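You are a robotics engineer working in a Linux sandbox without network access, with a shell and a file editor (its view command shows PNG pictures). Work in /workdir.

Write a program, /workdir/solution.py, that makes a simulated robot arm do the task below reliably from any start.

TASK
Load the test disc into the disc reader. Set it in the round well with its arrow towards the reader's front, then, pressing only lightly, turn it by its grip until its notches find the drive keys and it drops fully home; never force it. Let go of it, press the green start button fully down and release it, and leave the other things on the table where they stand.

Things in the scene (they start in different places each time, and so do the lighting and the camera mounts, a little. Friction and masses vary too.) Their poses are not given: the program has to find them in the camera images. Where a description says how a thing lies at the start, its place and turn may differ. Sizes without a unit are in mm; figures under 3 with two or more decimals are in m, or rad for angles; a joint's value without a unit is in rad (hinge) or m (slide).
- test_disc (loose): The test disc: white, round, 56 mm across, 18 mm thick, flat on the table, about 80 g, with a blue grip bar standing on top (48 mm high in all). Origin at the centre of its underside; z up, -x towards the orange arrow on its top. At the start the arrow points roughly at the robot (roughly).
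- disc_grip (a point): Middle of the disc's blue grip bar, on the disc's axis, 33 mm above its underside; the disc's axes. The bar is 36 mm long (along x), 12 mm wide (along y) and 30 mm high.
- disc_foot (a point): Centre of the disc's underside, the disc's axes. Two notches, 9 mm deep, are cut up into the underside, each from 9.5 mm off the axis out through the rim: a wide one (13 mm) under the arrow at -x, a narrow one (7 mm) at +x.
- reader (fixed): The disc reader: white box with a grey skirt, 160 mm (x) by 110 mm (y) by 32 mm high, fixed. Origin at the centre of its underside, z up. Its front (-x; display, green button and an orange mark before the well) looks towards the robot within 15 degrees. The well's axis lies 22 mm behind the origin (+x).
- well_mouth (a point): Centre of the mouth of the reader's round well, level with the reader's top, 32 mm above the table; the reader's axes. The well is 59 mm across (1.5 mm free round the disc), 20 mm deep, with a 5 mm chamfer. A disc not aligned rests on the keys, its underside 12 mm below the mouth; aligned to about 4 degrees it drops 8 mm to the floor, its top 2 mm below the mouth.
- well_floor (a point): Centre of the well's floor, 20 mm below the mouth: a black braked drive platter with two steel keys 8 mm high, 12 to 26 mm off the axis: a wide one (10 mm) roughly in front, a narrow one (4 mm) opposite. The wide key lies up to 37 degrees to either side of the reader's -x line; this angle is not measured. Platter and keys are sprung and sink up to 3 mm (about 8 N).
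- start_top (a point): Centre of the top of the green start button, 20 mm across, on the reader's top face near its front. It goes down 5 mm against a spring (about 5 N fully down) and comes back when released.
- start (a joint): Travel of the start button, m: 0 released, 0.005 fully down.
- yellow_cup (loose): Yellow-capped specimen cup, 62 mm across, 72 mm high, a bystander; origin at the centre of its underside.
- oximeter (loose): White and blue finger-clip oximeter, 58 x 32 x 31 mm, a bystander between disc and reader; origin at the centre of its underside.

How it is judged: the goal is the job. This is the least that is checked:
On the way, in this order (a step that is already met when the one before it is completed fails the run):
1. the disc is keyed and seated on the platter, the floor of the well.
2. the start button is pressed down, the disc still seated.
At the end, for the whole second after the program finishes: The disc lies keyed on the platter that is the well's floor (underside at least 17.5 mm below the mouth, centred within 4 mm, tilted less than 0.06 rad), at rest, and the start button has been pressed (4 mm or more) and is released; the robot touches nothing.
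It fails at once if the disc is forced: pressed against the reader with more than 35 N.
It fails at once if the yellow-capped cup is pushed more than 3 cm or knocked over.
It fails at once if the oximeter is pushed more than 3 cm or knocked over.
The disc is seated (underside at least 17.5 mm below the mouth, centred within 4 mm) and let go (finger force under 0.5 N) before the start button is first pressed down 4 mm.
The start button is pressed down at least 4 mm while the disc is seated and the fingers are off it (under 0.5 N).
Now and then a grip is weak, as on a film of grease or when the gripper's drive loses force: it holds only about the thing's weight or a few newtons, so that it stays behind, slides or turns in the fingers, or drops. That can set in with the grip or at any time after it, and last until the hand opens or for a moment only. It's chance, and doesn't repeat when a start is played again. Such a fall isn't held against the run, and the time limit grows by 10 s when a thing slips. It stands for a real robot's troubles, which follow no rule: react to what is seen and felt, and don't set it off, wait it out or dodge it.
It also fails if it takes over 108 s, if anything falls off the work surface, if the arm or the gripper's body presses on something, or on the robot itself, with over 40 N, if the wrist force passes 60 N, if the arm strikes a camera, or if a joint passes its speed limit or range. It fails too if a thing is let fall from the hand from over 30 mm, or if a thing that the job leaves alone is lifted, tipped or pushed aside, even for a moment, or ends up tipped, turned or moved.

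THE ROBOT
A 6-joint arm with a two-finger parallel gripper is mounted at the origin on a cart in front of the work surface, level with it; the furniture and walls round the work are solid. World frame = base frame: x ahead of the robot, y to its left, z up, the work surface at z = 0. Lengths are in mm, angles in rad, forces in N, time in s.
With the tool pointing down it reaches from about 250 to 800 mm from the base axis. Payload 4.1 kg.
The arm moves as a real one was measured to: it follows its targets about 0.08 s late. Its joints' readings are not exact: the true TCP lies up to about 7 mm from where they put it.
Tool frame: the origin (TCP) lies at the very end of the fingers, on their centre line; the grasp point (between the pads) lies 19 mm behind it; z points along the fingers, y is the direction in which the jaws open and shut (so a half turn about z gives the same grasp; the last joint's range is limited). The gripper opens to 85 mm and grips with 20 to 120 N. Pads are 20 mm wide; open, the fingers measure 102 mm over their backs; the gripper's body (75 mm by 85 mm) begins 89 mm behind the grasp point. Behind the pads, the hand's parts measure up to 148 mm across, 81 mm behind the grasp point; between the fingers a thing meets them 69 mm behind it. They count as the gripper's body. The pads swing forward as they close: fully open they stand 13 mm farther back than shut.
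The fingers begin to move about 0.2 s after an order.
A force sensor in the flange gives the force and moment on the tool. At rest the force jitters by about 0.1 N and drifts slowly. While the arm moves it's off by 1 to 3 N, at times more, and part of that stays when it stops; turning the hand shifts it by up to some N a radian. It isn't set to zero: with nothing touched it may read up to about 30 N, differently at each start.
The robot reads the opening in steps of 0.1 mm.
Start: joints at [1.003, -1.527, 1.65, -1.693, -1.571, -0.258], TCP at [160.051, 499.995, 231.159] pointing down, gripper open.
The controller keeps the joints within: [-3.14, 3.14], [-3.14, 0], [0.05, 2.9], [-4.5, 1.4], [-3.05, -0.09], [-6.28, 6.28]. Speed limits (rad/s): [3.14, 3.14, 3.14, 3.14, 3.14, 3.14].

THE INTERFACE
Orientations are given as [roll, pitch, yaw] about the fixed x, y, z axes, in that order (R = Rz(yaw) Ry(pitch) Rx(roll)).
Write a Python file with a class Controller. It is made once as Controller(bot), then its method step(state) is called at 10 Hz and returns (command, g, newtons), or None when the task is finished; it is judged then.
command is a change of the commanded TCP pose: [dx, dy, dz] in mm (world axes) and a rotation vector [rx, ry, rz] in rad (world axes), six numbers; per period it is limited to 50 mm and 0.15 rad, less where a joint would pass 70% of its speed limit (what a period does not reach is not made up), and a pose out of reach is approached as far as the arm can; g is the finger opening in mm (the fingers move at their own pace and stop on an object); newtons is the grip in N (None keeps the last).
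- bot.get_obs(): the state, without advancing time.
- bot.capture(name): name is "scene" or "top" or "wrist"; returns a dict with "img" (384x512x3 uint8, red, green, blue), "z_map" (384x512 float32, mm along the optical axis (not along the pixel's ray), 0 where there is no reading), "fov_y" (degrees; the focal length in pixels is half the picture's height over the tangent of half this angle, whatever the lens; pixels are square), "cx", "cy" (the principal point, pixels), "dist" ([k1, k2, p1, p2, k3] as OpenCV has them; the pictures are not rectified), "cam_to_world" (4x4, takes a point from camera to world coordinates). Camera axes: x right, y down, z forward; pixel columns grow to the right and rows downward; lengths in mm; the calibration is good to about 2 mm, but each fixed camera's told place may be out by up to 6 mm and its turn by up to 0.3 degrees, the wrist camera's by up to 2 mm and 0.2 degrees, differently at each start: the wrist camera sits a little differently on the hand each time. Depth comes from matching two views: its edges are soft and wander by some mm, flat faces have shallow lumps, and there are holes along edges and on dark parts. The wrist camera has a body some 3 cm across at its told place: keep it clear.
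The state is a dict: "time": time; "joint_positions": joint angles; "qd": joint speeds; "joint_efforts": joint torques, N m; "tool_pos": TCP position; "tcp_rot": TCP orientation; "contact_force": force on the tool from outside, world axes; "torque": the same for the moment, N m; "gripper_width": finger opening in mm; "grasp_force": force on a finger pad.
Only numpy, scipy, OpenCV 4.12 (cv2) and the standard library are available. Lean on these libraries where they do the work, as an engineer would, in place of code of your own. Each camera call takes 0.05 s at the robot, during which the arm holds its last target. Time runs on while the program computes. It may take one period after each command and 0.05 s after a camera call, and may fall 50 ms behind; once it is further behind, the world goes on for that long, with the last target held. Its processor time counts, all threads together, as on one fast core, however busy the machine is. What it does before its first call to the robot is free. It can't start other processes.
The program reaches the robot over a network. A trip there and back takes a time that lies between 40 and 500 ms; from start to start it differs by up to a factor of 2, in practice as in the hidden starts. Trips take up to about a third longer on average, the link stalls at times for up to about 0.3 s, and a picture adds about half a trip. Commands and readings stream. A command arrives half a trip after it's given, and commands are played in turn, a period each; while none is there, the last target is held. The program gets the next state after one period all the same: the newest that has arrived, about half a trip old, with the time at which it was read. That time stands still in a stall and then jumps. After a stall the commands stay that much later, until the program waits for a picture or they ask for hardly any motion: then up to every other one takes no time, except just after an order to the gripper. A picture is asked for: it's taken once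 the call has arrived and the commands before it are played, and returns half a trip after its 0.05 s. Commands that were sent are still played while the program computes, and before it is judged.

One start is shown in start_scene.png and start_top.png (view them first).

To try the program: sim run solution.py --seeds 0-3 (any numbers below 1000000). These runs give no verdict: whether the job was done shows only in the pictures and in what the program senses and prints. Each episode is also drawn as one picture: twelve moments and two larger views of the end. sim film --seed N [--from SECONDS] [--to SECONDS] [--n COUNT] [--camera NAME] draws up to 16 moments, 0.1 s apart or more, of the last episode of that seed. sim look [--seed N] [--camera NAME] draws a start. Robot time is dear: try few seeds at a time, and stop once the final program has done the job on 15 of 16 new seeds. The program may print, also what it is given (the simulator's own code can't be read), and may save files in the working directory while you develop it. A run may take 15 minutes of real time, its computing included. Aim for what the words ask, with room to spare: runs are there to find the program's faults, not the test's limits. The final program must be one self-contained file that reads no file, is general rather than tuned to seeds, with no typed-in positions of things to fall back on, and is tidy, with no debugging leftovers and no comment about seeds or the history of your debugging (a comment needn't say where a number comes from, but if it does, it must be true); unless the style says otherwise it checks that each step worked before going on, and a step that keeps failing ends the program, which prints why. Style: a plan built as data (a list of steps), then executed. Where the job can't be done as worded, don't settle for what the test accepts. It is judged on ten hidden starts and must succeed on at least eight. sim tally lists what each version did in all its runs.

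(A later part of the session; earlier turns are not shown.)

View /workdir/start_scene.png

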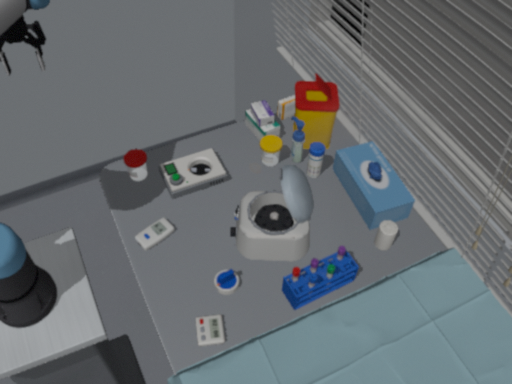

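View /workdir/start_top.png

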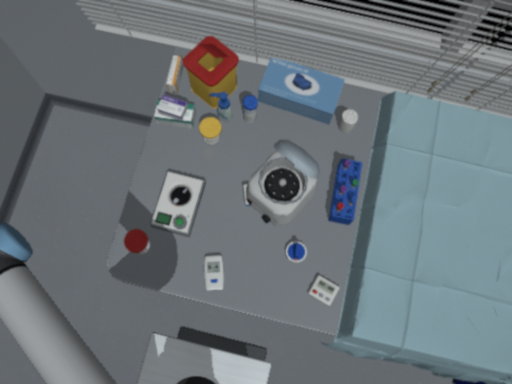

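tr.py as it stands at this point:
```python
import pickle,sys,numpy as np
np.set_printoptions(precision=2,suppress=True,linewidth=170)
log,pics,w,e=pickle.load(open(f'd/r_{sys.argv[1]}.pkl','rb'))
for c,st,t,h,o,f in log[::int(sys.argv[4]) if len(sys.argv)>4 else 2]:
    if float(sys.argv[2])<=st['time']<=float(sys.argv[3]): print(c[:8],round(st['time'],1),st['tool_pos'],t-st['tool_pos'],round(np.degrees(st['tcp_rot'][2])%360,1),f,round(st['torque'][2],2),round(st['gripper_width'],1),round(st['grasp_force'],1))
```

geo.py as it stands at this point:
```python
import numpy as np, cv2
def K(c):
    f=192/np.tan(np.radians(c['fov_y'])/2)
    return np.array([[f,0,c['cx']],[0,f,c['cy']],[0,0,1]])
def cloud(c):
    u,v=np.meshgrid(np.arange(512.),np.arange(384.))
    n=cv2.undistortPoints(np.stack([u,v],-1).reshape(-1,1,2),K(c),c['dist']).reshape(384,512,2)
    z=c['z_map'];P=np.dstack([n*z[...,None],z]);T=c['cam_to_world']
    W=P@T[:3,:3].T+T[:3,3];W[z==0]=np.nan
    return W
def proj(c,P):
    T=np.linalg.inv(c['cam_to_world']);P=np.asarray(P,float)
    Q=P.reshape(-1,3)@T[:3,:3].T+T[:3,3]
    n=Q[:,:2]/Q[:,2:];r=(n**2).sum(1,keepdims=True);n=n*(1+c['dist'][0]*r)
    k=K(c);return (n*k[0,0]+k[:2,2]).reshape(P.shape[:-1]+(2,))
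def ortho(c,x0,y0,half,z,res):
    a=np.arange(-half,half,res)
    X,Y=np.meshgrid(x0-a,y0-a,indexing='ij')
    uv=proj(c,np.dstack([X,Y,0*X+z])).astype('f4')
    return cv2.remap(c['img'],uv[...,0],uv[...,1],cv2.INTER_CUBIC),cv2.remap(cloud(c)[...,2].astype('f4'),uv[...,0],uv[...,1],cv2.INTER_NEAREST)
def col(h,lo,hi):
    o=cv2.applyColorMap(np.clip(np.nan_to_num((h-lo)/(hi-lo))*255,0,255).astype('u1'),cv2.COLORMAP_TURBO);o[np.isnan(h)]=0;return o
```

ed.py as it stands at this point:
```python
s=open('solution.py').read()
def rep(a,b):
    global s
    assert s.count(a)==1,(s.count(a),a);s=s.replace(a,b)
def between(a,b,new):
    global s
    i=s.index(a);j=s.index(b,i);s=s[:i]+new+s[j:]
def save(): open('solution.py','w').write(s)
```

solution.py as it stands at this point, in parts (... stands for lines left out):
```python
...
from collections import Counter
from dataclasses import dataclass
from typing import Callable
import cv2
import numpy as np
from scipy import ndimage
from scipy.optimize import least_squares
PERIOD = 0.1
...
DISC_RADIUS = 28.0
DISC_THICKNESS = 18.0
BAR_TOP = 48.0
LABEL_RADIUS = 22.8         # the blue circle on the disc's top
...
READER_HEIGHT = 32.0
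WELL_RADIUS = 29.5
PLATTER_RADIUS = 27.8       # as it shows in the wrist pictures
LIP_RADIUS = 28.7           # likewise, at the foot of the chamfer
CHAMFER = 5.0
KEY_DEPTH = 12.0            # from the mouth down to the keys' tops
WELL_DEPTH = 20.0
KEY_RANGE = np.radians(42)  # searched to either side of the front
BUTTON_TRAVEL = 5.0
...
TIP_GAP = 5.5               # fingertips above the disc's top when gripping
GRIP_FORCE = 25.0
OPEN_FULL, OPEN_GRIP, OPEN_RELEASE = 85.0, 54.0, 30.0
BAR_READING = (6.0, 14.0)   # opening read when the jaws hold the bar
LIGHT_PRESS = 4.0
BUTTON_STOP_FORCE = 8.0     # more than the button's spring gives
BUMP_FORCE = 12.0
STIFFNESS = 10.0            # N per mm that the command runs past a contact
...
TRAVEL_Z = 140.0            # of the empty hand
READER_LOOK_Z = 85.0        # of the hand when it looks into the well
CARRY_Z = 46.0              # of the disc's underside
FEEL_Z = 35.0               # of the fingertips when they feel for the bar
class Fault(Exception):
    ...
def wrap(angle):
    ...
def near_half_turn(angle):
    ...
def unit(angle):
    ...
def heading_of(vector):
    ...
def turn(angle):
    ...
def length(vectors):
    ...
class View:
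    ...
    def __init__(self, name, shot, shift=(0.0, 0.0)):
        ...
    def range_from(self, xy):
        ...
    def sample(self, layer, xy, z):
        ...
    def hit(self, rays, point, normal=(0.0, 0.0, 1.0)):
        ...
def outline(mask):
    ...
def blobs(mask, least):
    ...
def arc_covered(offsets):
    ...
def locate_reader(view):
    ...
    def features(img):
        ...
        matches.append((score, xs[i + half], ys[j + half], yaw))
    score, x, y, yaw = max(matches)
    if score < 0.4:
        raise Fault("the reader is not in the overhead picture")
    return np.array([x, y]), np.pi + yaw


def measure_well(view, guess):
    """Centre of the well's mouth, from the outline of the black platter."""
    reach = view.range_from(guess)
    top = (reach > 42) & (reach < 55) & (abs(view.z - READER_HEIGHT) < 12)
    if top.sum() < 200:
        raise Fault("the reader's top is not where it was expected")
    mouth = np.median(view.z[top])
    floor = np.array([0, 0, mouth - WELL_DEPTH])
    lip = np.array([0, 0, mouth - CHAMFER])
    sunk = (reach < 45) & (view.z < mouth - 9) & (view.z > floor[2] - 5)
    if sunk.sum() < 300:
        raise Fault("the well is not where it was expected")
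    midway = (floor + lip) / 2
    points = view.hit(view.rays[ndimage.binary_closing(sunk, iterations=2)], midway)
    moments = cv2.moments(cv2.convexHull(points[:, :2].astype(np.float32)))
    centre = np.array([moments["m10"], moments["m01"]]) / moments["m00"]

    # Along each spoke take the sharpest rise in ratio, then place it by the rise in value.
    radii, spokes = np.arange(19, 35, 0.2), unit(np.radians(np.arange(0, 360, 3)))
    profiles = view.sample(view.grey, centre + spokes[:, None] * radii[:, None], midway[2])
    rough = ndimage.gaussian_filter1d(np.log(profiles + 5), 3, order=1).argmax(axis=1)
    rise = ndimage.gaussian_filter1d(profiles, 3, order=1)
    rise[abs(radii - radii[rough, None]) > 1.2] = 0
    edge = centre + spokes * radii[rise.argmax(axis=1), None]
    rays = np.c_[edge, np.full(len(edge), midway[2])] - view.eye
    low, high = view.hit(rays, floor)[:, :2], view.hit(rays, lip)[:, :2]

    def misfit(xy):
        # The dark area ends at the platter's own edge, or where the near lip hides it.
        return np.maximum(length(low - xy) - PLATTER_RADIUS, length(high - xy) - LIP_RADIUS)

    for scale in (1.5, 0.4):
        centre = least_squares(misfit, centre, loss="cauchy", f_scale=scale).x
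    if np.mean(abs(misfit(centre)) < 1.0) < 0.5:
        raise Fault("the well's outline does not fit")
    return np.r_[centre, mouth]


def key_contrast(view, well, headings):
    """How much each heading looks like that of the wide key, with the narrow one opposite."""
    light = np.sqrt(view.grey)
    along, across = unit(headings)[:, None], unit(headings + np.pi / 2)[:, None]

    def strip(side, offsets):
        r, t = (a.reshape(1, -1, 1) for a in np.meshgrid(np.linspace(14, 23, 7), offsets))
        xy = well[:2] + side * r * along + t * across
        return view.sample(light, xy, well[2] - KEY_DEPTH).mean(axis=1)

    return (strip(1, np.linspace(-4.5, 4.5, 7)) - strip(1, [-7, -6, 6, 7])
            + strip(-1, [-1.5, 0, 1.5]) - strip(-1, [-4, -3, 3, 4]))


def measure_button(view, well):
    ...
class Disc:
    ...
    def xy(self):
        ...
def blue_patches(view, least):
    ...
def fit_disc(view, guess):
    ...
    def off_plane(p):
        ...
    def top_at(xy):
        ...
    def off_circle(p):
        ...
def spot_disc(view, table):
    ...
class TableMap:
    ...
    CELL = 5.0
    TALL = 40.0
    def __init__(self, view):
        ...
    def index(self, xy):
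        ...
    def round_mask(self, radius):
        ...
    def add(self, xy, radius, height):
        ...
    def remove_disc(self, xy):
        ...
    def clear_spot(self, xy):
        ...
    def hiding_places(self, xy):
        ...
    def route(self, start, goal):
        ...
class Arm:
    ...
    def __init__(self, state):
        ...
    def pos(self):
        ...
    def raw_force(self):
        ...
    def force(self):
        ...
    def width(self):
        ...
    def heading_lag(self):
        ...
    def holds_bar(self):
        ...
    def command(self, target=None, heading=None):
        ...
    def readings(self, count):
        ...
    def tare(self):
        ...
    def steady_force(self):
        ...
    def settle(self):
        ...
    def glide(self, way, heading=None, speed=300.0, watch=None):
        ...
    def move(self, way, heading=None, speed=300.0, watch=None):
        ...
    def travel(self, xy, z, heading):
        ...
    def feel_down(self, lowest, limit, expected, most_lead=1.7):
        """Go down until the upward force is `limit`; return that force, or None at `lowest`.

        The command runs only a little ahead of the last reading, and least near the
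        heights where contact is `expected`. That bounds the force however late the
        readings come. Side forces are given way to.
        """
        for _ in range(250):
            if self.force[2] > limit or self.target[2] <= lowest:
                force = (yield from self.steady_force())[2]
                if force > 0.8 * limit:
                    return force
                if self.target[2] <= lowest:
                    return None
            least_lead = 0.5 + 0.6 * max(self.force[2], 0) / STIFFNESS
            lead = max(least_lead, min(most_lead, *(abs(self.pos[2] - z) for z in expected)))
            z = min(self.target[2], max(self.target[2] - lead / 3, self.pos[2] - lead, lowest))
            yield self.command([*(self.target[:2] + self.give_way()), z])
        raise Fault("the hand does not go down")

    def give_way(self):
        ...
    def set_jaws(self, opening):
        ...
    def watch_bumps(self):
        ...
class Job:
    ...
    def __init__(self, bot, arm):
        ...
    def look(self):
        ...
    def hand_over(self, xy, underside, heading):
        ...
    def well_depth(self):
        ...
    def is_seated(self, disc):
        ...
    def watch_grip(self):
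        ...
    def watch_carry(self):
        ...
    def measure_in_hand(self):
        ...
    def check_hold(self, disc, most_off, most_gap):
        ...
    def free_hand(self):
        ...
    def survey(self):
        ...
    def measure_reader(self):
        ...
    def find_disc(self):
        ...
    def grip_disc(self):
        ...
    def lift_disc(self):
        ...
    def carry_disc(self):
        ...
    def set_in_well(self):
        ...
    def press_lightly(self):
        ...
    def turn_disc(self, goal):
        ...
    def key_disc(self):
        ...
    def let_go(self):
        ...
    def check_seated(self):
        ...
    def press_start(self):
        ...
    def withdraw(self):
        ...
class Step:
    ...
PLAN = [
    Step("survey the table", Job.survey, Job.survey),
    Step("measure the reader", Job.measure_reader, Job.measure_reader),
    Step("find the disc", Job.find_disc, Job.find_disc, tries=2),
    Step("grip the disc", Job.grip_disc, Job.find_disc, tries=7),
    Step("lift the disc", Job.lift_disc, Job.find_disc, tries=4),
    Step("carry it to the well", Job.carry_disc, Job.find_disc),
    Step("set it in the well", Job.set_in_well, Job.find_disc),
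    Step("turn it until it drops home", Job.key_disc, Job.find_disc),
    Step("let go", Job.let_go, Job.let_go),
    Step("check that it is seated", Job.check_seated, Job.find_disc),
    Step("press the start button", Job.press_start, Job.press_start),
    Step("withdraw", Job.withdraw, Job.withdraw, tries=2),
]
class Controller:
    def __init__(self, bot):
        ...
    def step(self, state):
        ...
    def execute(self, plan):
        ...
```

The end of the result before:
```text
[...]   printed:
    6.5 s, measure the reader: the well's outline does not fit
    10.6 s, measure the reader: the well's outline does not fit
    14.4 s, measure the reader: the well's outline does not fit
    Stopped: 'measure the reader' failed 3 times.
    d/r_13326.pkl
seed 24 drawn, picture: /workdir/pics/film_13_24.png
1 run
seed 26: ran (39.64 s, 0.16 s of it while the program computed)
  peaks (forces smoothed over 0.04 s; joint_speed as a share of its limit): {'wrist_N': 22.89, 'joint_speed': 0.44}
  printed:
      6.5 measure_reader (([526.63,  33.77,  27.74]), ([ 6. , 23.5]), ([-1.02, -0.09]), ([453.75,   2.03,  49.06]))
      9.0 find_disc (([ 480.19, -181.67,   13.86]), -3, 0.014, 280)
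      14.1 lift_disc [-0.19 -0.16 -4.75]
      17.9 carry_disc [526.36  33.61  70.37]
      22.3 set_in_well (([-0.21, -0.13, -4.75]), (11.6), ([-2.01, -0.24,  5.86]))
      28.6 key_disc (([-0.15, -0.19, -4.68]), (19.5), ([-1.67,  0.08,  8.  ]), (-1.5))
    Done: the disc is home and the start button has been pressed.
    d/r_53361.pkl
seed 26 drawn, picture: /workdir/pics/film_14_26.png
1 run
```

```bash
cd /workdir; cat > pv.py <<'E'
import pickle,sys,cv2,numpy as np
R=[]
for n in sys.argv[1:]:
    log,pics,w,e=pickle.load(open(f'd/r_{n}.pkl','rb'))
    for name,cur,c,st,h in pics[1:]:
        a=np.ascontiguousarray(c['img'][...,::-1]);cv2.putText(a,f"{n} {cur} {st['time']:.1f}",(3,15),0,.5,(0,255,255),1);R.append(a)
R=R[:16];R+=[R[0]*0]*(-len(R)%4)
cv2.imwrite('a.png',np.vstack([np.hstack(R[k:k+4]) for k in range(0,len(R),4)]))
E
python pv.py 13326 45721; python tr.py 66396 22 44 2 | cut -c1-130;  python tr.py 53361 30 40 2 | cut -c1-130
```

View /workdir/a.png

```text
set it i 22.0 [529.44  96.8   71.62] [ -0.18  -0.01 -16.27] 189.0 [-0.57  0.38  0.92] 0.06 10.3 27.2
set it i 22.2 [529.32  96.8   63.34] [-0.09 -0.   -9.94] 189.0 [-1.32 -0.03  0.4 ] 0.04 10.3 27.2
set it i 22.4 [529.1   96.79  55.51] [ 0.13  0.   -2.11] 189.0 [-0.31  0.48  0.14] 0.05 10.3 27.2
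set it i 22.6 [529.14  96.8   53.3 ] [ 0.09 -0.01  0.09] 189.0 [-0.86  0.65  1.13] 0.06 10.3 27.2
set it i 22.9 [529.17  96.79  53.32] [ 0.06 -0.   -0.5 ] 189.0 [-0.    0.18 -0.03] 0.05 10.3 27.2
set it i 23.1 [529.17  96.8   53.32] [ 0.07 -0.01 -1.63] 189.0 [ 0.22 -0.05  0.06] 0.06 10.3 27.2
set it i 23.3 [529.18  96.79  52.63] [ 0.05 -0.   -1.7 ] 189.0 [-0.21 -0.03  0.12] 0.08 10.3 27.2
set it i 23.5 [529.16  96.8   51.61] [ 0.07 -0.01 -1.7 ] 189.0 [ 0.53 -0.35 -0.15] 0.05 10.3 27.2
set it i 23.6 [529.18  96.79  50.97] [ 0.05 -0.   -1.7 ] 189.0 [ 0.37  0.01 -0.22] 0.08 10.3 27.2
set it i 23.9 [529.16  96.8   49.85] [ 0.07 -0.   -1.7 ] 189.0 [0.34 0.02 0.14] 0.06 10.3 27.2
set it i 24.0 [529.18  96.79  49.19] [ 0.05 -0.   -1.7 ] 189.0 [-0.21 -0.03 -0.11] 0.06 10.3 27.2
set it i 24.2 [529.16  96.79  48.2 ] [ 0.07  0.   -1.68] 189.0 [-0.14 -0.08 -0.7 ] 0.06 10.3 27.2
set it i 24.4 [529.17  96.8   47.4 ] [ 0.06 -0.   -1.7 ] 189.0 [ 0.04 -0.03 -1.27] 0.08 10.3 27.2
set it i 24.6 [529.18  96.79  46.49] [ 0.05 -0.   -1.7 ] 189.0 [ 0.03 -0.72 -0.66] 0.04 10.3 27.2
set it i 24.9 [529.17  96.79  45.59] [ 0.06 -0.   -1.7 ] 189.0 [ 0.38 -0.33 -0.93] 0.08 10.3 27.2
set it i 25.1 [529.17  96.8   44.67] [ 0.06 -0.   -1.7 ] 189.0 [ 0.3  -0.19 -0.54] 0.05 10.3 27.2
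set it i 25.2 [529.17  96.79  43.83] [ 0.06 -0.   -1.7 ] 189.0 [-0.07 -0.6  -0.3 ] 0.04 10.3 27.2
set it i 25.4 [529.17  96.79  42.94] [ 0.06 -0.   -1.7 ] 189.0 [ 0.01 -0.92 -0.43] 0.03 10.3 27.2
set it i 25.7 [529.18  96.79  42.05] [ 0.05  0.   -1.7 ] 189.0 [ 0.25 -0.8  -0.32] 0.04 10.3 27.2
set it i 25.8 [529.17  96.79  41.22] [ 0.06  0.   -1.04] 189.0 [-0.27 -0.16 -0.77] 0.05 10.3 27.2
set it i 26.0 [529.23  96.8   40.46] [-0.   -0.01 -0.27] 189.0 [-1.19 -0.14  3.08] 0.03 10.3 27.5
set it i 26.3 [529.36  96.79  40.42] [-0.13  0.   -0.23] 189.0 [-1.39 -0.37  4.31] 0.04 10.3 27.6
set it i 26.4 [529.36  96.79  40.42] [-0.13  0.   -0.24] 189.0 [-1.03 -0.28  4.25] 0.05 10.3 27.6
turn it  26.7 [529.37  96.8   40.42] [-0.13 -0.01 -0.2 ] 189.0 [-1.33 -0.39  4.17] 0.04 10.3 27.6
turn it  27.2 [529.36  96.79  40.44] [-0.13 -0.   -0.22] 189.0 [-1.08 -0.32  3.8 ] 0.05 10.3 27.6
turn it  27.4 [529.36  96.79  40.44] [-0.13 -0.   -0.22] 189.0 [-0.63 -0.45  3.89] 0.05 10.3 27.6
turn it  27.6 [529.41  96.77  40.42] [-0.17  0.01 -0.2 ] 190.1 [-0.22 -0.76  1.62] 0.0 10.3 27.5
turn it  27.8 [529.32  96.77  40.32] [-0.08  0.01 -0.1 ] 191.7 [0.62 0.24 0.33] 0.07 10.3 27.3
turn it  28.0 [529.18  96.79  40.14] [ 0.06 -0.01  0.07] 194.0 [ 0.28 -0.14 -0.12] 0.1 10.3 27.2
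turn it  28.2 [529.18  96.79  40.15] [ 0.06 -0.    0.06] 195.4 [ 1.7  -0.53 -0.31] 0.1 10.3 27.2
turn it  28.4 [529.18  96.78  40.15] [ 0.06 -0.   -0.27] 195.5 [ 1.48 -0.57 -0.29] 0.07 10.3 27.2
turn it  28.6 [529.18  96.79  40.13] [ 0.06 -0.01 -0.5 ] 195.5 [ 1.35 -0.49 -0.29] 0.09 10.3 27.2
turn it  28.8 [529.18  96.79  39.82] [ 0.06 -0.01 -0.49] 195.5 [ 1.3  -0.59 -0.83] 0.07 10.3 27.2
turn it  29.0 [529.17  96.79  39.55] [ 0.07 -0.01 -0.64] 195.5 [ 1.54 -1.   -0.57] 0.07 10.3 27.2
turn it  29.2 [529.18  96.78  39.29] [ 0.06  0.   -0.92] 195.5 [ 1.05 -0.77 -0.48] 0.07 10.3 27.2
turn it  29.4 [529.18  96.78  38.87] [ 0.06  0.   -1.35] 195.5 [ 1.4  -1.03 -0.73] 0.08 10.3 27.2
turn it  29.6 [529.18  96.79  38.3 ] [ 0.06 -0.01 -1.7 ] 195.5 [ 1.23 -0.63 -0.2 ] 0.09 10.3 27.2
turn it  29.8 [529.18  96.79  37.48] [ 0.06 -0.01 -1.7 ] 195.5 [ 0.97 -0.42 -0.62] 0.08 10.3 27.2
turn it  30.0 [529.18  96.79  36.85] [ 0.06 -0.01 -1.7 ] 195.5 [ 0.89  0.29 -0.44] 0.13 10.3 27.2
turn it  30.2 [529.18  96.78  35.74] [ 0.06  0.   -1.7 ] 195.5 [ 0.38  0.43 -0.53] 0.09 10.3 27.2
turn it  30.4 [529.19  96.78  35.14] [ 0.05 -0.   -1.7 ] 195.5 [ 0.48 -0.2  -0.54] 0.1 10.3 27.2
turn it  30.6 [529.17  96.78  34.05] [ 0.07 -0.   -1.7 ] 195.5 [ 0.21 -0.44 -0.49] 0.08 10.3 27.2
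turn it  30.8 [529.17  96.79  33.46] [ 0.07 -0.01 -1.21] 195.5 [ 0.62 -0.28 -0.85] 0.09 10.3 27.2
turn it  31.0 [529.3   96.76  32.53] [-0.06  0.02 -0.29] 195.5 [ 0.31 -1.02  3.72] 0.08 10.3 27.6
turn it  31.2 [529.42  96.77  32.52] [-0.18  0.01 -0.28] 195.5 [ 0.01 -1.03  4.95] 0.06 10.3 27.7
turn it  31.4 [529.42  96.77  32.52] [-0.18  0.01 -0.28] 195.5 [ 0.1  -0.91  4.78] 0.08 10.3 27.7
let go 31.6 [529.43  96.78  32.52] [-0.19  0.    1.  ] 195.5 [-0.09 -0.89  4.8 ] 0.08 10.3 27.7
let go 32.2 [529.41  96.78  32.53] [-0.17  0.    0.99] 195.5 [ 0.7  -0.99  3.28] 0.08 10.3 27.5
let go 32.4 [529.21  96.79  33.4 ] [ 0.03 -0.01  0.13] 195.5 [ 0.57 -0.46  0.19] 0.07 10.3 27.2
let go 32.6 [529.23  96.78  33.5 ] [ 0.01 -0.    0.02] 195.5 [ 0.66 -0.27  0.71] 0.08 21.3 0.0
let go 32.8 [529.24  96.77  33.52] [-0.    0.01 13.34] 195.5 [ 0.54 -0.19  0.96] 0.08 30.0 0.0
let go 33.0 [529.15  96.78  33.71] [ 0.09 -0.   37.94] 195.5 [ 0.71 -0.34  0.17] 0.11 30.0 0.0
let go 33.2 [529.12  96.78  47.82] [ 0.12  0.   37.18] 195.5 [ 0.28 -0.2  -0.66] 0.08 30.0 0.0
let go 33.4 [529.34  96.77  69.1 ] [-0.1   0.01 15.9 ] 195.5 [ 0.43 -0.7  -0.22] 0.09 30.0 0.0
let go 33.6 [529.44  96.78  84.65] [-0.2   0.    0.35] 195.5 [ 0.74 -0.16  0.06] 0.11 30.0 0.0
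press th 34.2 [529.24  96.77  85.  ] [-11.16  -5.23   0.  ] 195.5 [ 0.01  0.13 -1.09] 0.09 30.0 0.0
press th 34.4 [527.61  96.03  84.92] [-34.08 -15.99   0.08] 195.4 [ 0.9  -1.03 -1.04] 0.07 30.0 0.0
press th 34.5 [520.46  92.67  84.93] [-51.47 -24.15   0.07] 194.7 [-0.26 -0.98  0.37] 0.1 21.6 0.0
press th 34.8 [496.03  81.15  85.02] [-38.2  -17.86  -0.02] 192.5 [ 2.63 -1.2   0.19] 0.07 0.0 0.0
press th 35.0 [469.76  68.85  85.06] [-11.93  -5.56 -11.08] 190.1 [-0.09 -0.11  1.06] 0.06 0.0 0.0
press th 35.2 [458.48  63.53  84.66] [ -0.65  -0.24 -27.72] 189.1 [ 0.5  -0.86  0.85] 0.05 0.0 0.0
press th 35.4 [458.    63.26  74.74] [ -0.17   0.03 -21.05] 189.0 [ 0.7  -0.14  1.13] 0.07 0.0 0.0
press th 35.5 [457.83  63.28  60.43] [-0.    0.   -6.75] 189.0 [0.68 0.15 1.41] 0.04 0.0 0.0
press th 35.8 [457.75  63.29  53.65] [ 0.07 -0.    0.03] 189.0 [-0.31  0.02  0.65] 0.03 0.0 0.0
press th 36.0 [457.83  63.29  53.68] [-0. -0. -0.] 189.0 [0.02 0.15 0.85] 0.05 0.0 0.0
press th 36.2 [457.83  63.29  53.68] [-0.   -0.   -0.74] 189.0 [-0.14  0.23  0.03] 0.06 0.0 0.0
press th 36.3 [457.83  63.29  53.69] [-0.01  0.   -1.1 ] 189.0 [-0.35  0.19 -0.12] 0.03 0.0 0.0
press th 36.6 [457.83  63.29  53.03] [-0.01 -0.   -1.1 ] 189.0 [0.03 0.54 0.63] 0.06 0.0 0.0
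press th 36.8 [457.83  63.29  52.55] [-0.  -0.  -1.1] 189.0 [ 0.3  -0.15  0.61] 0.06 0.0 0.0
press th 36.9 [457.83  63.28  52.04] [-0.   0.  -1.1] 189.0 [ 0.65 -0.4   0.27] 0.07 0.0 0.0
press th 37.2 [457.83  63.29  51.48] [-0.  -0.  -1.1] 189.0 [ 1.03 -0.42  0.64] 0.04 0.0 0.0
press th 37.4 [457.83  63.29  50.93] [-0.  -0.  -1.1] 189.0 [ 0.29 -0.11  0.05] 0.06 0.0 0.0
press th 37.6 [457.84  63.28  50.41] [-0.01  0.   -1.1 ] 189.0 [-0.65 -0.65  1.34] 0.03 0.0 0.7
press th 37.8 [457.84  63.29  49.96] [-0.02 -0.   -1.1 ] 189.0 [-0.5  -0.2   1.75] 0.04 0.0 0.9
press th 38.0 [457.84  63.29  49.39] [-0.01  0.   -1.1 ] 189.0 [-0.78 -0.34  2.57] 0.05 0.0 1.1
press th 38.2 [457.84  63.28  48.96] [-0.02  0.01 -1.1 ] 189.0 [-0.04 -0.19  2.46] 0.07 0.0 1.2
press th 38.4 [457.84  63.28  48.43] [-0.02  0.   -1.1 ] 189.0 [ 0.01 -0.31  1.87] 0.05 0.0 1.4
press th 38.6 [457.84  63.29  47.97] [-0.02 -0.   -1.1 ] 189.0 [-0.8  -0.07  2.78] 0.05 0.0 1.5
press th 38.8 [457.85  63.28  47.48] [-0.02  0.01 -1.1 ] 189.0 [-0.85 -0.22  2.96] 0.05 0.0 1.7
press th 39.0 [457.85  63.28  47.  ] [-0.03  0.01 -1.1 ] 189.0 [-0.89 -0.11  3.53] 0.05 0.0 1.9
press th 39.1 [457.84  63.28  46.65] [-0.02  0.01 -1.1 ] 189.0 [-0.71 -0.29  3.79] 0.06 0.0 2.0
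press th 39.3 [457.86  63.27  46.16] [-0.03  0.01 -0.98] 189.0 [-1.3  -0.43  3.95] 0.05 0.0 2.2
press th 39.6 [457.85  63.28  45.69] [-0.02  0.01 -0.74] 189.0 [-1.68 -0.77  3.93] 0.02 0.0 2.3
press th 39.8 [457.88  63.27  45.45] [-0.05  0.02 -0.95] 189.0 [-3.   -0.16  7.56] 0.05 0.0 4.1
press th 39.9 [457.9   63.26  45.37] [-0.07  0.02 -0.88] 189.0 [-4.74 -0.07 10.76] 0.05 0.0 5.7
press th 40.2 [457.96  63.24  45.18] [-0.14  0.05 -0.69] 189.0 [-9.12 -0.13 19.48] 0.04 0.0 10.1
press th 40.4 [457.95  63.25  45.18] [-0.13  0.04  1.56] 189.0 [-9.07 -0.14 19.54] 0.03 0.0 10.0
press th 40.6 [457.96  63.24  45.18] [-0.14  0.04 15.25] 189.0 [-9.22 -0.17 19.74] 0.04 0.0 10.0
press th 40.7 [457.82  63.29  45.72] [ 0.01 -0.   31.25] 189.0 [-1.08 -0.53  4.04] 0.05 0.0 2.3
press th 41.0 [457.79  63.29  59.61] [ 0.04 -0.01 25.39] 189.0 [ 0.41 -0.25 -1.23] 0.03 0.0 0.0
press th 41.2 [457.91  63.28  75.34] [-0.08  0.01  9.66] 189.0 [ 0.54 -0.42 -0.18] 0.06 0.0 0.0
press th 41.4 [457.95  63.28  84.6 ] [-0.12  0.01  0.4 ] 189.0 [ 0.9  -0.3  -1.01] 0.08 0.0 0.0
withdraw 41.6 [457.84  63.28  85.02] [9.02 4.24 6.92] 189.0 [ 0.79 -0.49 -1.37] 0.05 0.0 0.0
withdraw 41.8 [457.85  63.4   85.04] [29.83 13.89 22.89] 189.0 [-0.12 -0.56 -1.57] 0.03 0.0 0.0
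withdraw 42.0 [464.57  66.48  90.19] [46.29 21.69 35.55] 189.0 [-0.17 -0.6  -1.2 ] 0.05 4.7 0.0
withdraw 42.2 [485.59  76.24 106.33] [41.38 19.48 31.79] 189.0 [-1.09 -0.17 -1.48] 0.02 37.1 0.0
withdraw 42.4 [507.75  86.62 123.33] [21.67 10.26 16.67] 189.0 [ 0.76 -0.16 -1.31] 0.04 65.9 0.0
withdraw 42.5 [524.04  94.28 135.83] [5.39 2.6  4.17] 189.0 [ 0.02 -0.16 -0.73] 0.05 85.0 0.0
withdraw 42.8 [529.43  96.87 139.97] [-0.01 -0.    0.03] 189.0 [-0.17 -0.41 -0.94] 0.06 85.0 0.0
let go 30.1 [526.19  33.62  63.86] [ 0.31 -0.03 21.14] 208.0 [-0.55 -0.15 -1.52] -0.24 30.0 0.0
let go 30.3 [526.73  33.56  81.61] [-0.22  0.04  3.39] 208.0 [-0.18  0.72 -0.01] -0.21 30.0 0.0
press th 30.6 [526.55  33.58  85.04] [-3.17 -1.35 -0.04] 208.0 [0.68 0.09 0.24] -0.24 30.0 0.0
press th 31.0 [525.74  33.22  84.98] [-22.25  -9.61   0.02] 207.7 [0.64 0.62 0.38] -0.25 30.0 0.0
press th 31.2 [514.56  28.37  84.97] [-37.79 -16.35   0.03] 204.4 [ 0.96  1.18 -0.73] -0.22 19.1 0.0
press th 31.4 [491.48  18.36  85.01] [-34.61 -14.97  -0.01] 197.4 [0.85 0.23 1.85] -0.24 0.0 0.0
press th 31.6 [468.47   8.36  85.04] [-14.72  -6.33  -3.41] 190.5 [-0.58 -0.95  1.34] -0.2 0.0 0.0
press th 31.8 [454.69   2.38  84.87] [ -0.93  -0.35 -20.89] 186.3 [0.34 0.15 0.45] -0.21 0.0 0.0
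press th 32.0 [453.92   1.97  76.43] [ -0.17   0.06 -23.87] 186.0 [ 0.89  1.41 -0.07] -0.2 0.0 0.0
press th 32.2 [453.67   2.05  57.72] [ 0.08 -0.01 -5.16] 186.0 [-0.89  1.64 -1.27] -0.18 0.0 0.0
press th 32.4 [453.67   2.05  52.51] [ 0.08 -0.01  0.04] 186.0 [-0.59  0.45  0.3 ] -0.17 0.0 0.0
press th 32.6 [453.74   2.03  52.54] [0.01 0.   0.02] 186.0 [-0.87  0.31  0.65] -0.17 0.0 0.0
press th 32.8 [453.75   2.03  52.56] [ 0.    0.01 -0.73] 186.0 [ 0.23  0.06 -0.03] -0.18 0.0 0.0
press th 33.0 [453.76   2.02  52.28] [-0.01  0.01 -1.1 ] 186.0 [ 0.36 -0.48  0.44] -0.18 0.0 0.0
press th 33.2 [453.75   2.03  51.52] [ 0.01  0.   -1.07] 186.0 [ 1.49 -0.51 -0.07] -0.21 0.0 0.0
press th 33.4 [453.75   2.03  50.84] [ 0.01  0.   -1.1 ] 186.0 [ 1.5  -0.31 -0.98] -0.23 0.0 0.0
press th 33.6 [453.76   2.02  50.22] [-0.01  0.01 -1.1 ] 186.0 [ 1.46 -0.01  1.07] -0.23 0.0 0.8
press th 33.8 [453.76   2.02  49.53] [-0.01  0.01 -1.1 ] 186.0 [ 0.49 -0.01  1.46] -0.22 0.0 1.0
press th 34.0 [453.76   2.02  48.96] [-0.01  0.01 -1.1 ] 186.0 [0.46 0.16 1.79] -0.2 0.0 1.2
press th 34.2 [453.76   2.02  48.25] [-0.01  0.01 -1.1 ] 186.0 [-0.1  -0.1   2.48] -0.22 0.0 1.4
press th 34.4 [453.77   2.02  47.66] [-0.02  0.01 -1.1 ] 186.0 [-0.02  0.2   2.97] -0.19 0.0 1.7
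press th 34.6 [453.77   2.02  47.09] [-0.02  0.01 -1.1 ] 186.0 [-0.83  0.12  3.67] -0.2 0.0 1.9
press th 34.8 [453.76   2.02  46.47] [-0.01  0.01 -1.1 ] 186.0 [-0.87  0.41  4.01] -0.18 0.0 2.1
press th 35.0 [453.77   2.02  45.85] [-0.02  0.01 -1.1 ] 186.0 [-1.48  0.37  4.33] -0.19 0.0 2.3
press th 35.2 [453.81   2.    45.35] [-0.06  0.04 -0.86] 186.0 [-4.67  0.74 11.51] -0.22 0.0 5.9
press th 35.4 [453.87   1.96  45.17] [-0.12  0.07 -0.67] 186.0 [-9.1   1.5  20.15] -0.22 0.0 10.4
press th 35.6 [453.88   1.96  45.17] [-0.13  0.07 -0.68] 186.0 [-9.25  1.65 20.09] -0.21 0.0 10.3
press th 35.8 [453.89   1.97  45.18] [-0.14  0.07  7.35] 186.0 [-9.43  1.63 19.99] -0.21 0.0 10.3
press th 36.0 [453.73   2.03  46.1 ] [ 0.02 -0.   22.96] 186.0 [-0.94  0.26  3.38] -0.21 0.0 2.2
press th 36.2 [453.73   2.03  57.51] [ 0.02  0.   25.24] 186.0 [ 0.7   0.76 -0.25] -0.16 0.0 0.0
press th 36.4 [453.82   2.01  75.32] [-0.07  0.02  9.68] 186.0 [-0.16  0.14 -1.22] -0.19 0.0 0.0
press th 36.6 [453.88   2.    83.54] [-0.13  0.03  1.46] 186.0 [ 0.84 -0.5  -0.97] -0.19 0.0 0.0
withdraw 36.8 [453.77   2.02  85.01] [9.18 4.02 6.93] 186.0 [ 0.75  0.33 -0.09] -0.2 0.0 0.0
withdraw 37.0 [455.18   2.71  86.09] [28.96 12.56 21.85] 186.0 [-0.08 -0.43 -1.21] -0.2 0.0 0.0
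withdraw 37.2 [470.05   9.09  97.3 ] [37.68 16.45 28.44] 186.0 [ 0.07  1.37 -0.2 ] -0.16 20.9 0.0
withdraw 37.4 [492.93  18.99 114.55] [31.2  13.69 23.57] 186.0 [ 1.12 -0.1  -0.16] -0.2 50.9 0.0
withdraw 37.6 [513.14  27.81 129.79] [13.49  5.96 10.21] 186.0 [ 1.7   0.75 -0.15] -0.2 78.4 0.0
withdraw 37.8 [525.67  33.31 139.26] [0.96 0.46 0.74] 186.0 [ 1.16 -0.08 -0.9 ] -0.19 85.0 0.0
withdraw 38.0 [526.62  33.77 139.97] [ 0.01 -0.    0.03] 186.0 [ 0.65  0.14 -1.33] -0.19 85.0 0.0
```

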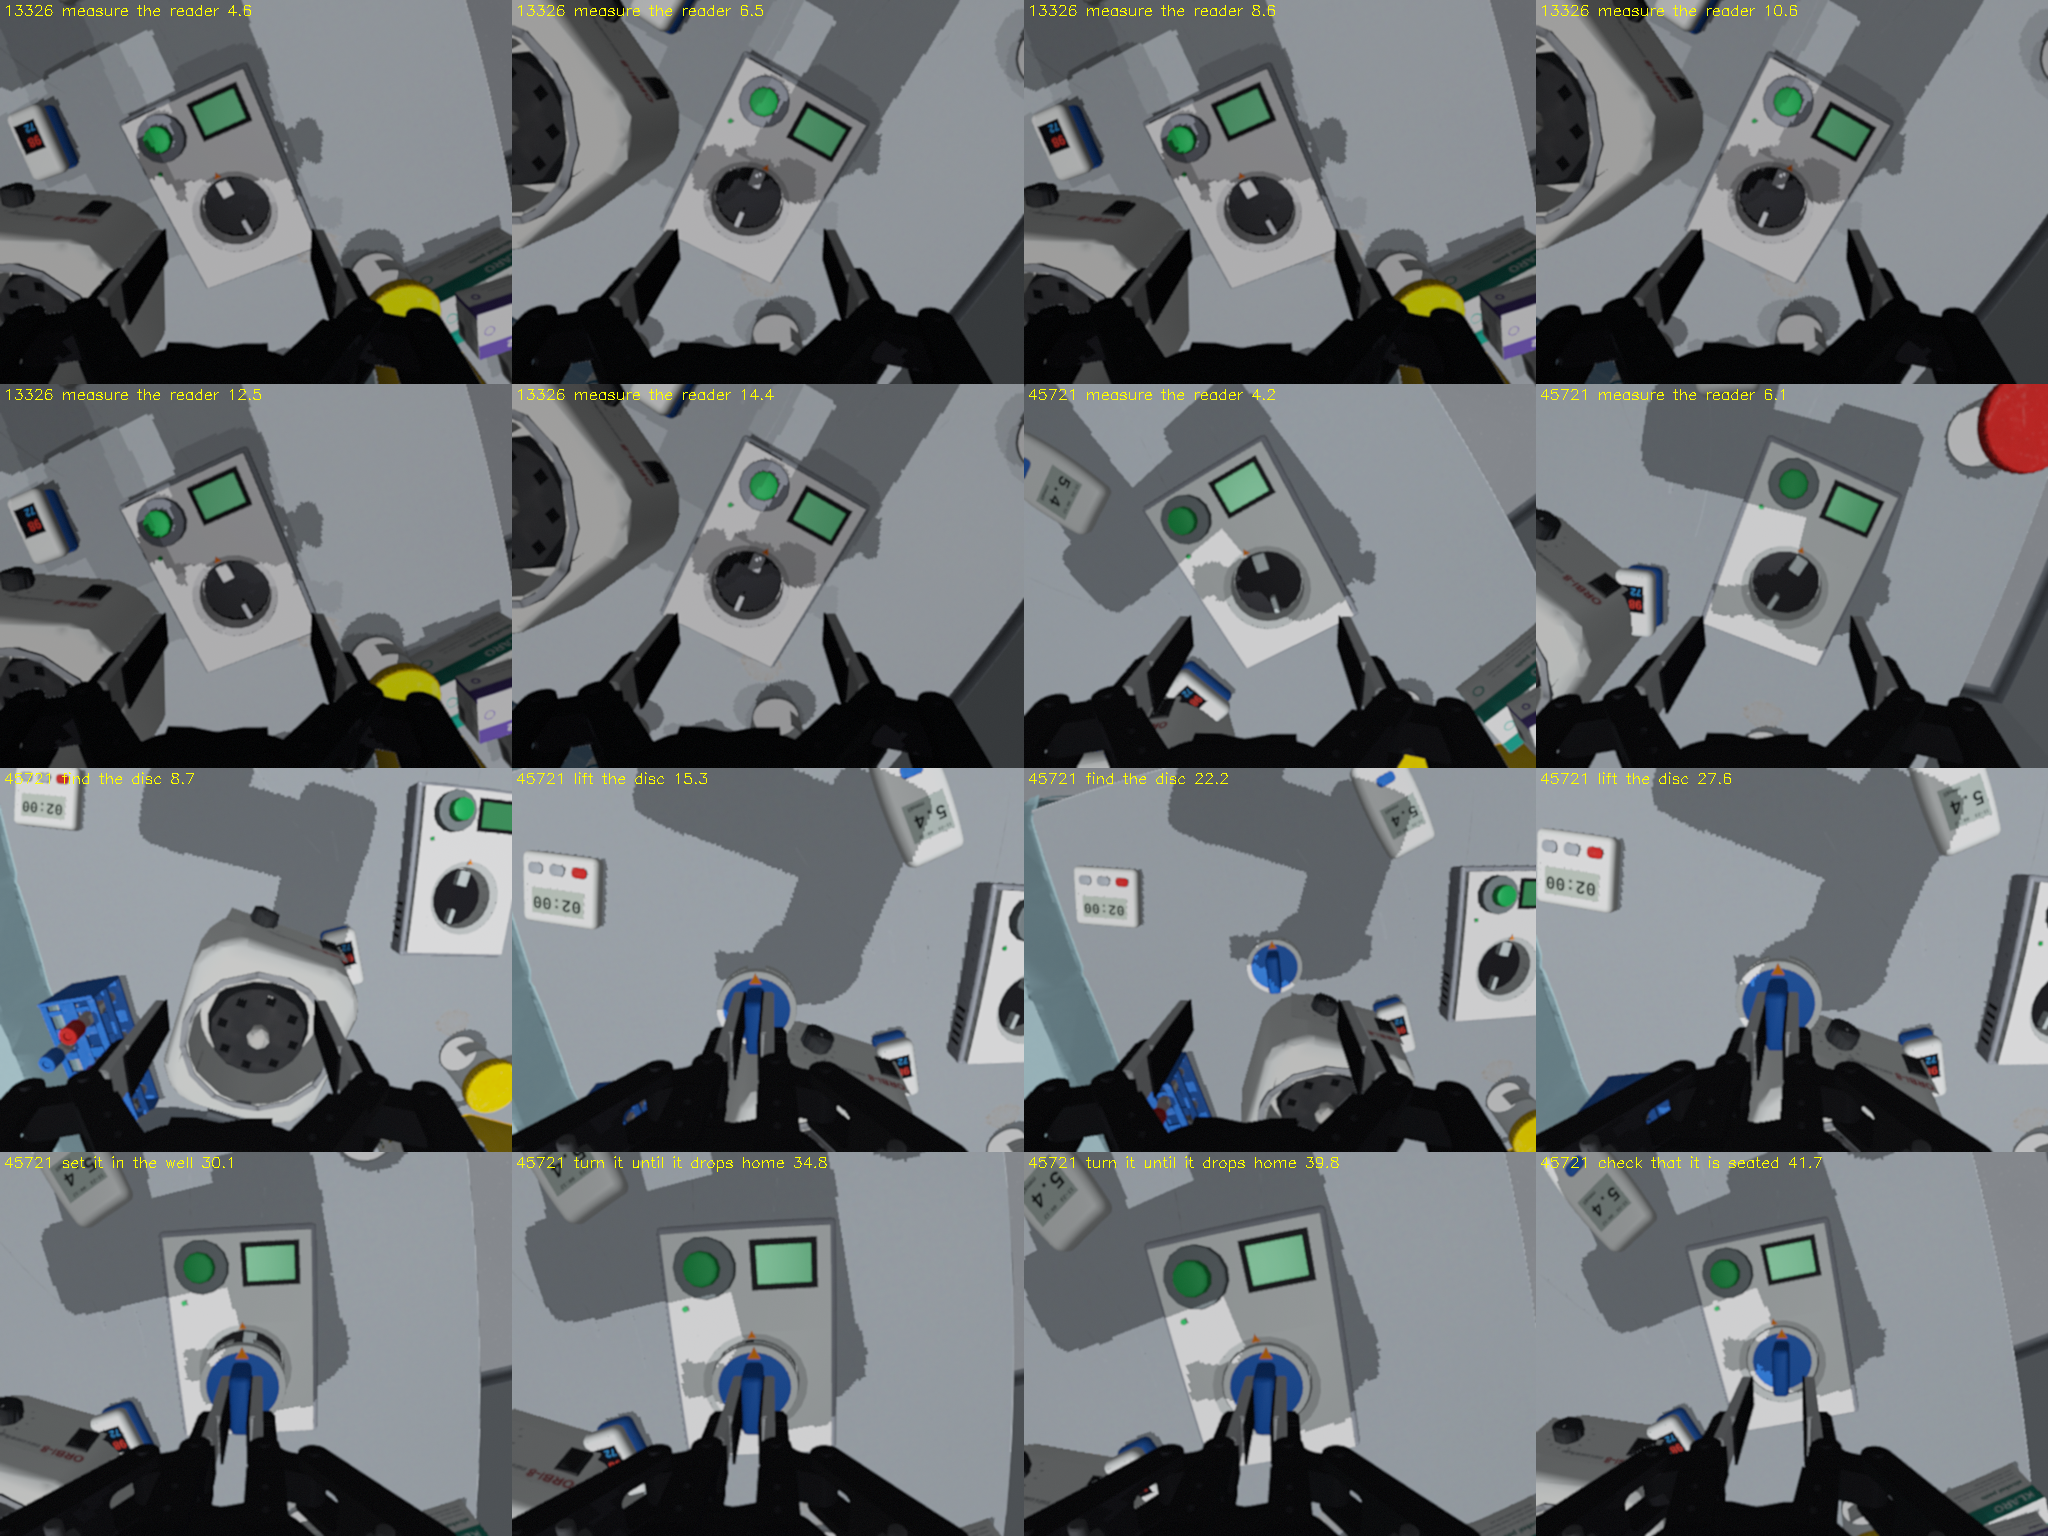

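```bash
cd /workdir; cat > wv.py <<'E'
s=open('solution.py').read()
import pickle,sys,numpy as np,cv2
np.set_printoptions(precision=2,suppress=True,linewidth=220)
exec(s.replace('''    if np.mean(abs(misfit(centre)) < 1.0) < 0.5:
''','''    global DBG;DBG=(edge,misfit(centre),midway[2])
    if 0:
'''))
from geo import ortho
O=[]
for n in sys.argv[1:]:
    log,pics,w,e=pickle.load(open(f'd/r_{n}.pkl','rb'))
    for name,cur,c,st,h in pics[1:3]:
        w=measure_well(View('wrist',c),st['tool_pos'][:2]);edge,m,z=DBG;print(n,w,np.mean(abs(m)<1),np.mean(abs(m)<.5))
        a,h=ortho(c,w[0],w[1],40,z,1/6);a=np.ascontiguousarray((255*(a/255)**.6).astype('u1')[...,::-1])
        for p,r in zip(edge,m): cv2.circle(a,(int(240-6*(p[1]-w[1])),int(240-6*(p[0]-w[0]))),2,(0,255,0) if abs(r)<.6 else (0,0,255),-1)
        O.append(a)
O+=[O[0]*0]*(-len(O)%4)
cv2.imwrite('a.png',np.vstack([np.hstack(O[k:k+4]) for k in range(0,len(O),4)]))
E
python wv.py 13326 45721 66396 53361 52481 12277
```

View /workdir/a.png

```text
13326 [580.    92.37  27.1 ] 0.8583333333333333 0.7916666666666666
13326 [585.85  94.6   27.13] 0.4 0.325
45721 [506.82 133.13  28.99] 0.7 0.6833333333333333
45721 [506.44 131.87  29.04] 0.9583333333333334 0.8916666666666667
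66396 [528.21  98.16  28.98] 0.825 0.775
66396 [527.66  96.72  28.98] 0.925 0.8833333333333333
53361 [527.62  33.51  27.72] 0.9666666666666667 0.9166666666666666
53361 [527.44  34.38  27.76] 0.975 0.925
52481 [609.62 170.51  29.12] 0.9666666666666667 0.95
52481 [608.74 170.78  29.12] 0.95 0.9333333333333333
12277 [559.6  197.29  27.89] 0.95 0.8666666666666667
12277 [560.35 197.65  27.9 ] 0.95 0.9166666666666666
```

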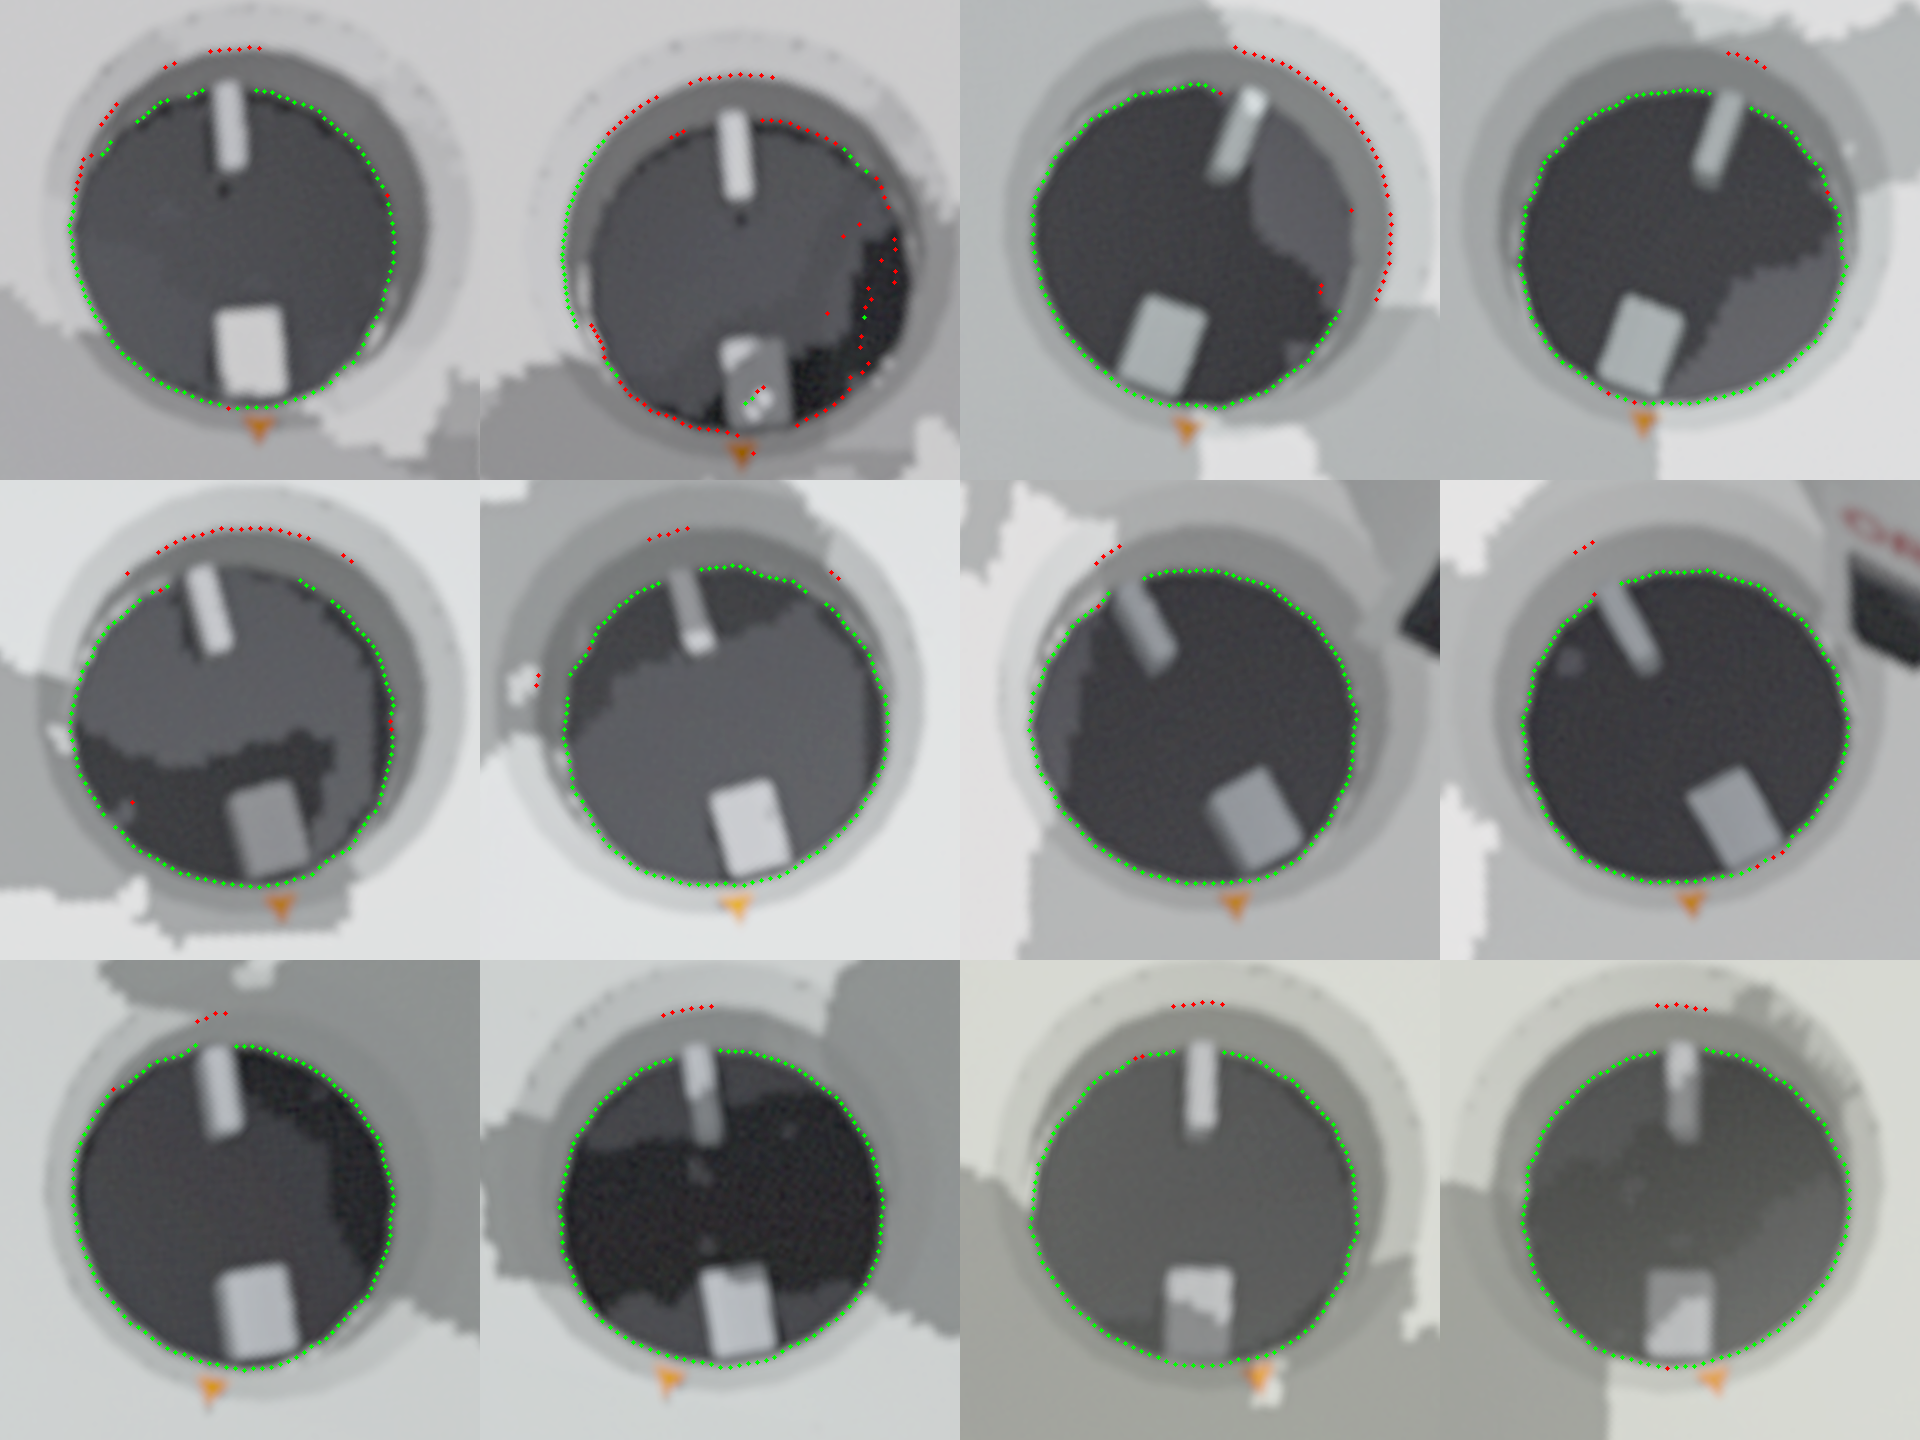

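```bash
cd /workdir; python - <<'E'
from ed import *
between('def measure_well','def key_contrast','''def measure_well(view, guess):
    """Centre of the well's mouth, from the edges of its lip and of the black platter."""
    reach = view.range_from(guess)
    top = (reach > 42) & (reach < 55) & (abs(view.z - READER_HEIGHT) < 12)
    if top.sum() < 200:
        raise Fault("the reader's top is not where it was expected")
    mouth = np.median(view.z[top])
    lip, floor = mouth - CHAMFER, mouth - WELL_DEPTH
    sunk = (reach < 45) & (view.z < mouth - 3) & (view.z > floor - 5)
    if sunk.sum() < 300:
        raise Fault("the well is not where it was expected")
    opening = view.hit(view.rays[sunk], np.array([0, 0, lip]))[:, :2]
    centre = np.array(cv2.minEnclosingCircle(opening.astype(np.float32))[0])

    # The near lip hides part of the platter's edge.
    spokes = unit(np.radians(np.arange(0, 360, 4)))
    rays = np.c_[centre + PLATTER_RADIUS * spokes, np.full(len(spokes), floor)] - view.eye
    in_sight = length(view.hit(rays, np.array([0, 0, lip]))[:, :2] - centre) < LIP_RADIUS - 1.5
    edges = [(spokes, LIP_RADIUS, lip), (spokes[in_sight], PLATTER_RADIUS, floor)]

    def rises(centres):
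        """The outward step in brightness across both edges, for each candidate centre."""
        return np.hstack([view.sample(view.grey, centres[:, None] + (radius + 0.7) * out, z)
                          - view.sample(view.grey, centres[:, None] + (radius - 0.7) * out, z)
                          for out, radius, z in edges])

    for pitch in (0.5, 0.07):
        centres = centre + pitch * np.mgrid[-12:13, -12:13].reshape(2, -1).T
        steps = rises(centres)
        best = np.sqrt(np.maximum(steps, 0) + 4).sum(axis=1).argmax()
        centre = centres[best]
    if np.mean(steps[best] > 6) < 0.45:
        raise Fault("the well's outline does not fit")
    return np.r_[centre, mouth]


''')
rep('least_lead = 0.5 + 0.6 * max(self.force[2], 0) / STIFFNESS','least_lead = 0.5 + 0.3 * np.clip(self.force[2], 0, limit) / STIFFNESS')
save()
E
cat > wv.py <<'E'
s=open('solution.py').read()
import pickle,sys,numpy as np,cv2
np.set_printoptions(precision=2,suppress=True,linewidth=220)
exec(s.replace('''    if np.mean(steps[best] > 6)''','''    print(round(np.mean(steps[best] > 6),2),centre-np.array(cv2.minEnclosingCircle(opening.astype(np.float32))[0]),end=' ')
    if np.mean(steps[best] > 6)'''))
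for n in sys.argv[1:]:
    log,pics,w,e=pickle.load(open(f'd/r_{n}.pkl','rb'))
    for name,cur,c,st,h in pics[1:3]:
        v=View('wrist',c);w=measure_well(v,st['tool_pos'][:2]);ks=np.radians(np.arange(120,240,.5))
        print(n,w,np.degrees(ks[ndimage.gaussian_filter1d(key_contrast(v,w,ks),3).argmax()]))
E
python wv.py 13326 45721 66396 53361 52481 12277
```

```text
0.54 [-3.43 -5.07] 13326 [578.45  97.45  27.1 ] 201.00000000000003
0.53 [ 5.56 -6.84] 13326 [587.68  94.8   27.13] 172.0
0.95 [-0.36  0.57] 45721 [507.04 132.85  28.99] 160.0
0.96 [-1.14  0.29] 45721 [506.61 131.9   29.04] 159.5
0.6 [-4.78 -6.7 ] 66396 [536.01  95.32  28.98] 183.0
0.61 [-5.   -1.57] 66396 [535.5   98.62  28.98] 195.5
0.96 [-1.07  1.  ] 53361 [527.82  33.52  27.72] 209.5
0.95 [-0.07 -0.93] 53361 [527.63  34.5   27.76] 209.5
0.35 [-6.84  2.5 ] 
Traceback (most recent call last):
  File "/workdir/wv.py", line 9, in <module>
    v=View('wrist',c);w=measure_well(v,st['tool_pos'][:2]);ks=np.radians(np.arange(120,240,.5))
                        ~~~~~~~~~~~~^^^^^^^^^^^^^^^^^^^^^^
  File "<string>", line 213, in measure_well
Fault: the well's outline does not fit
```

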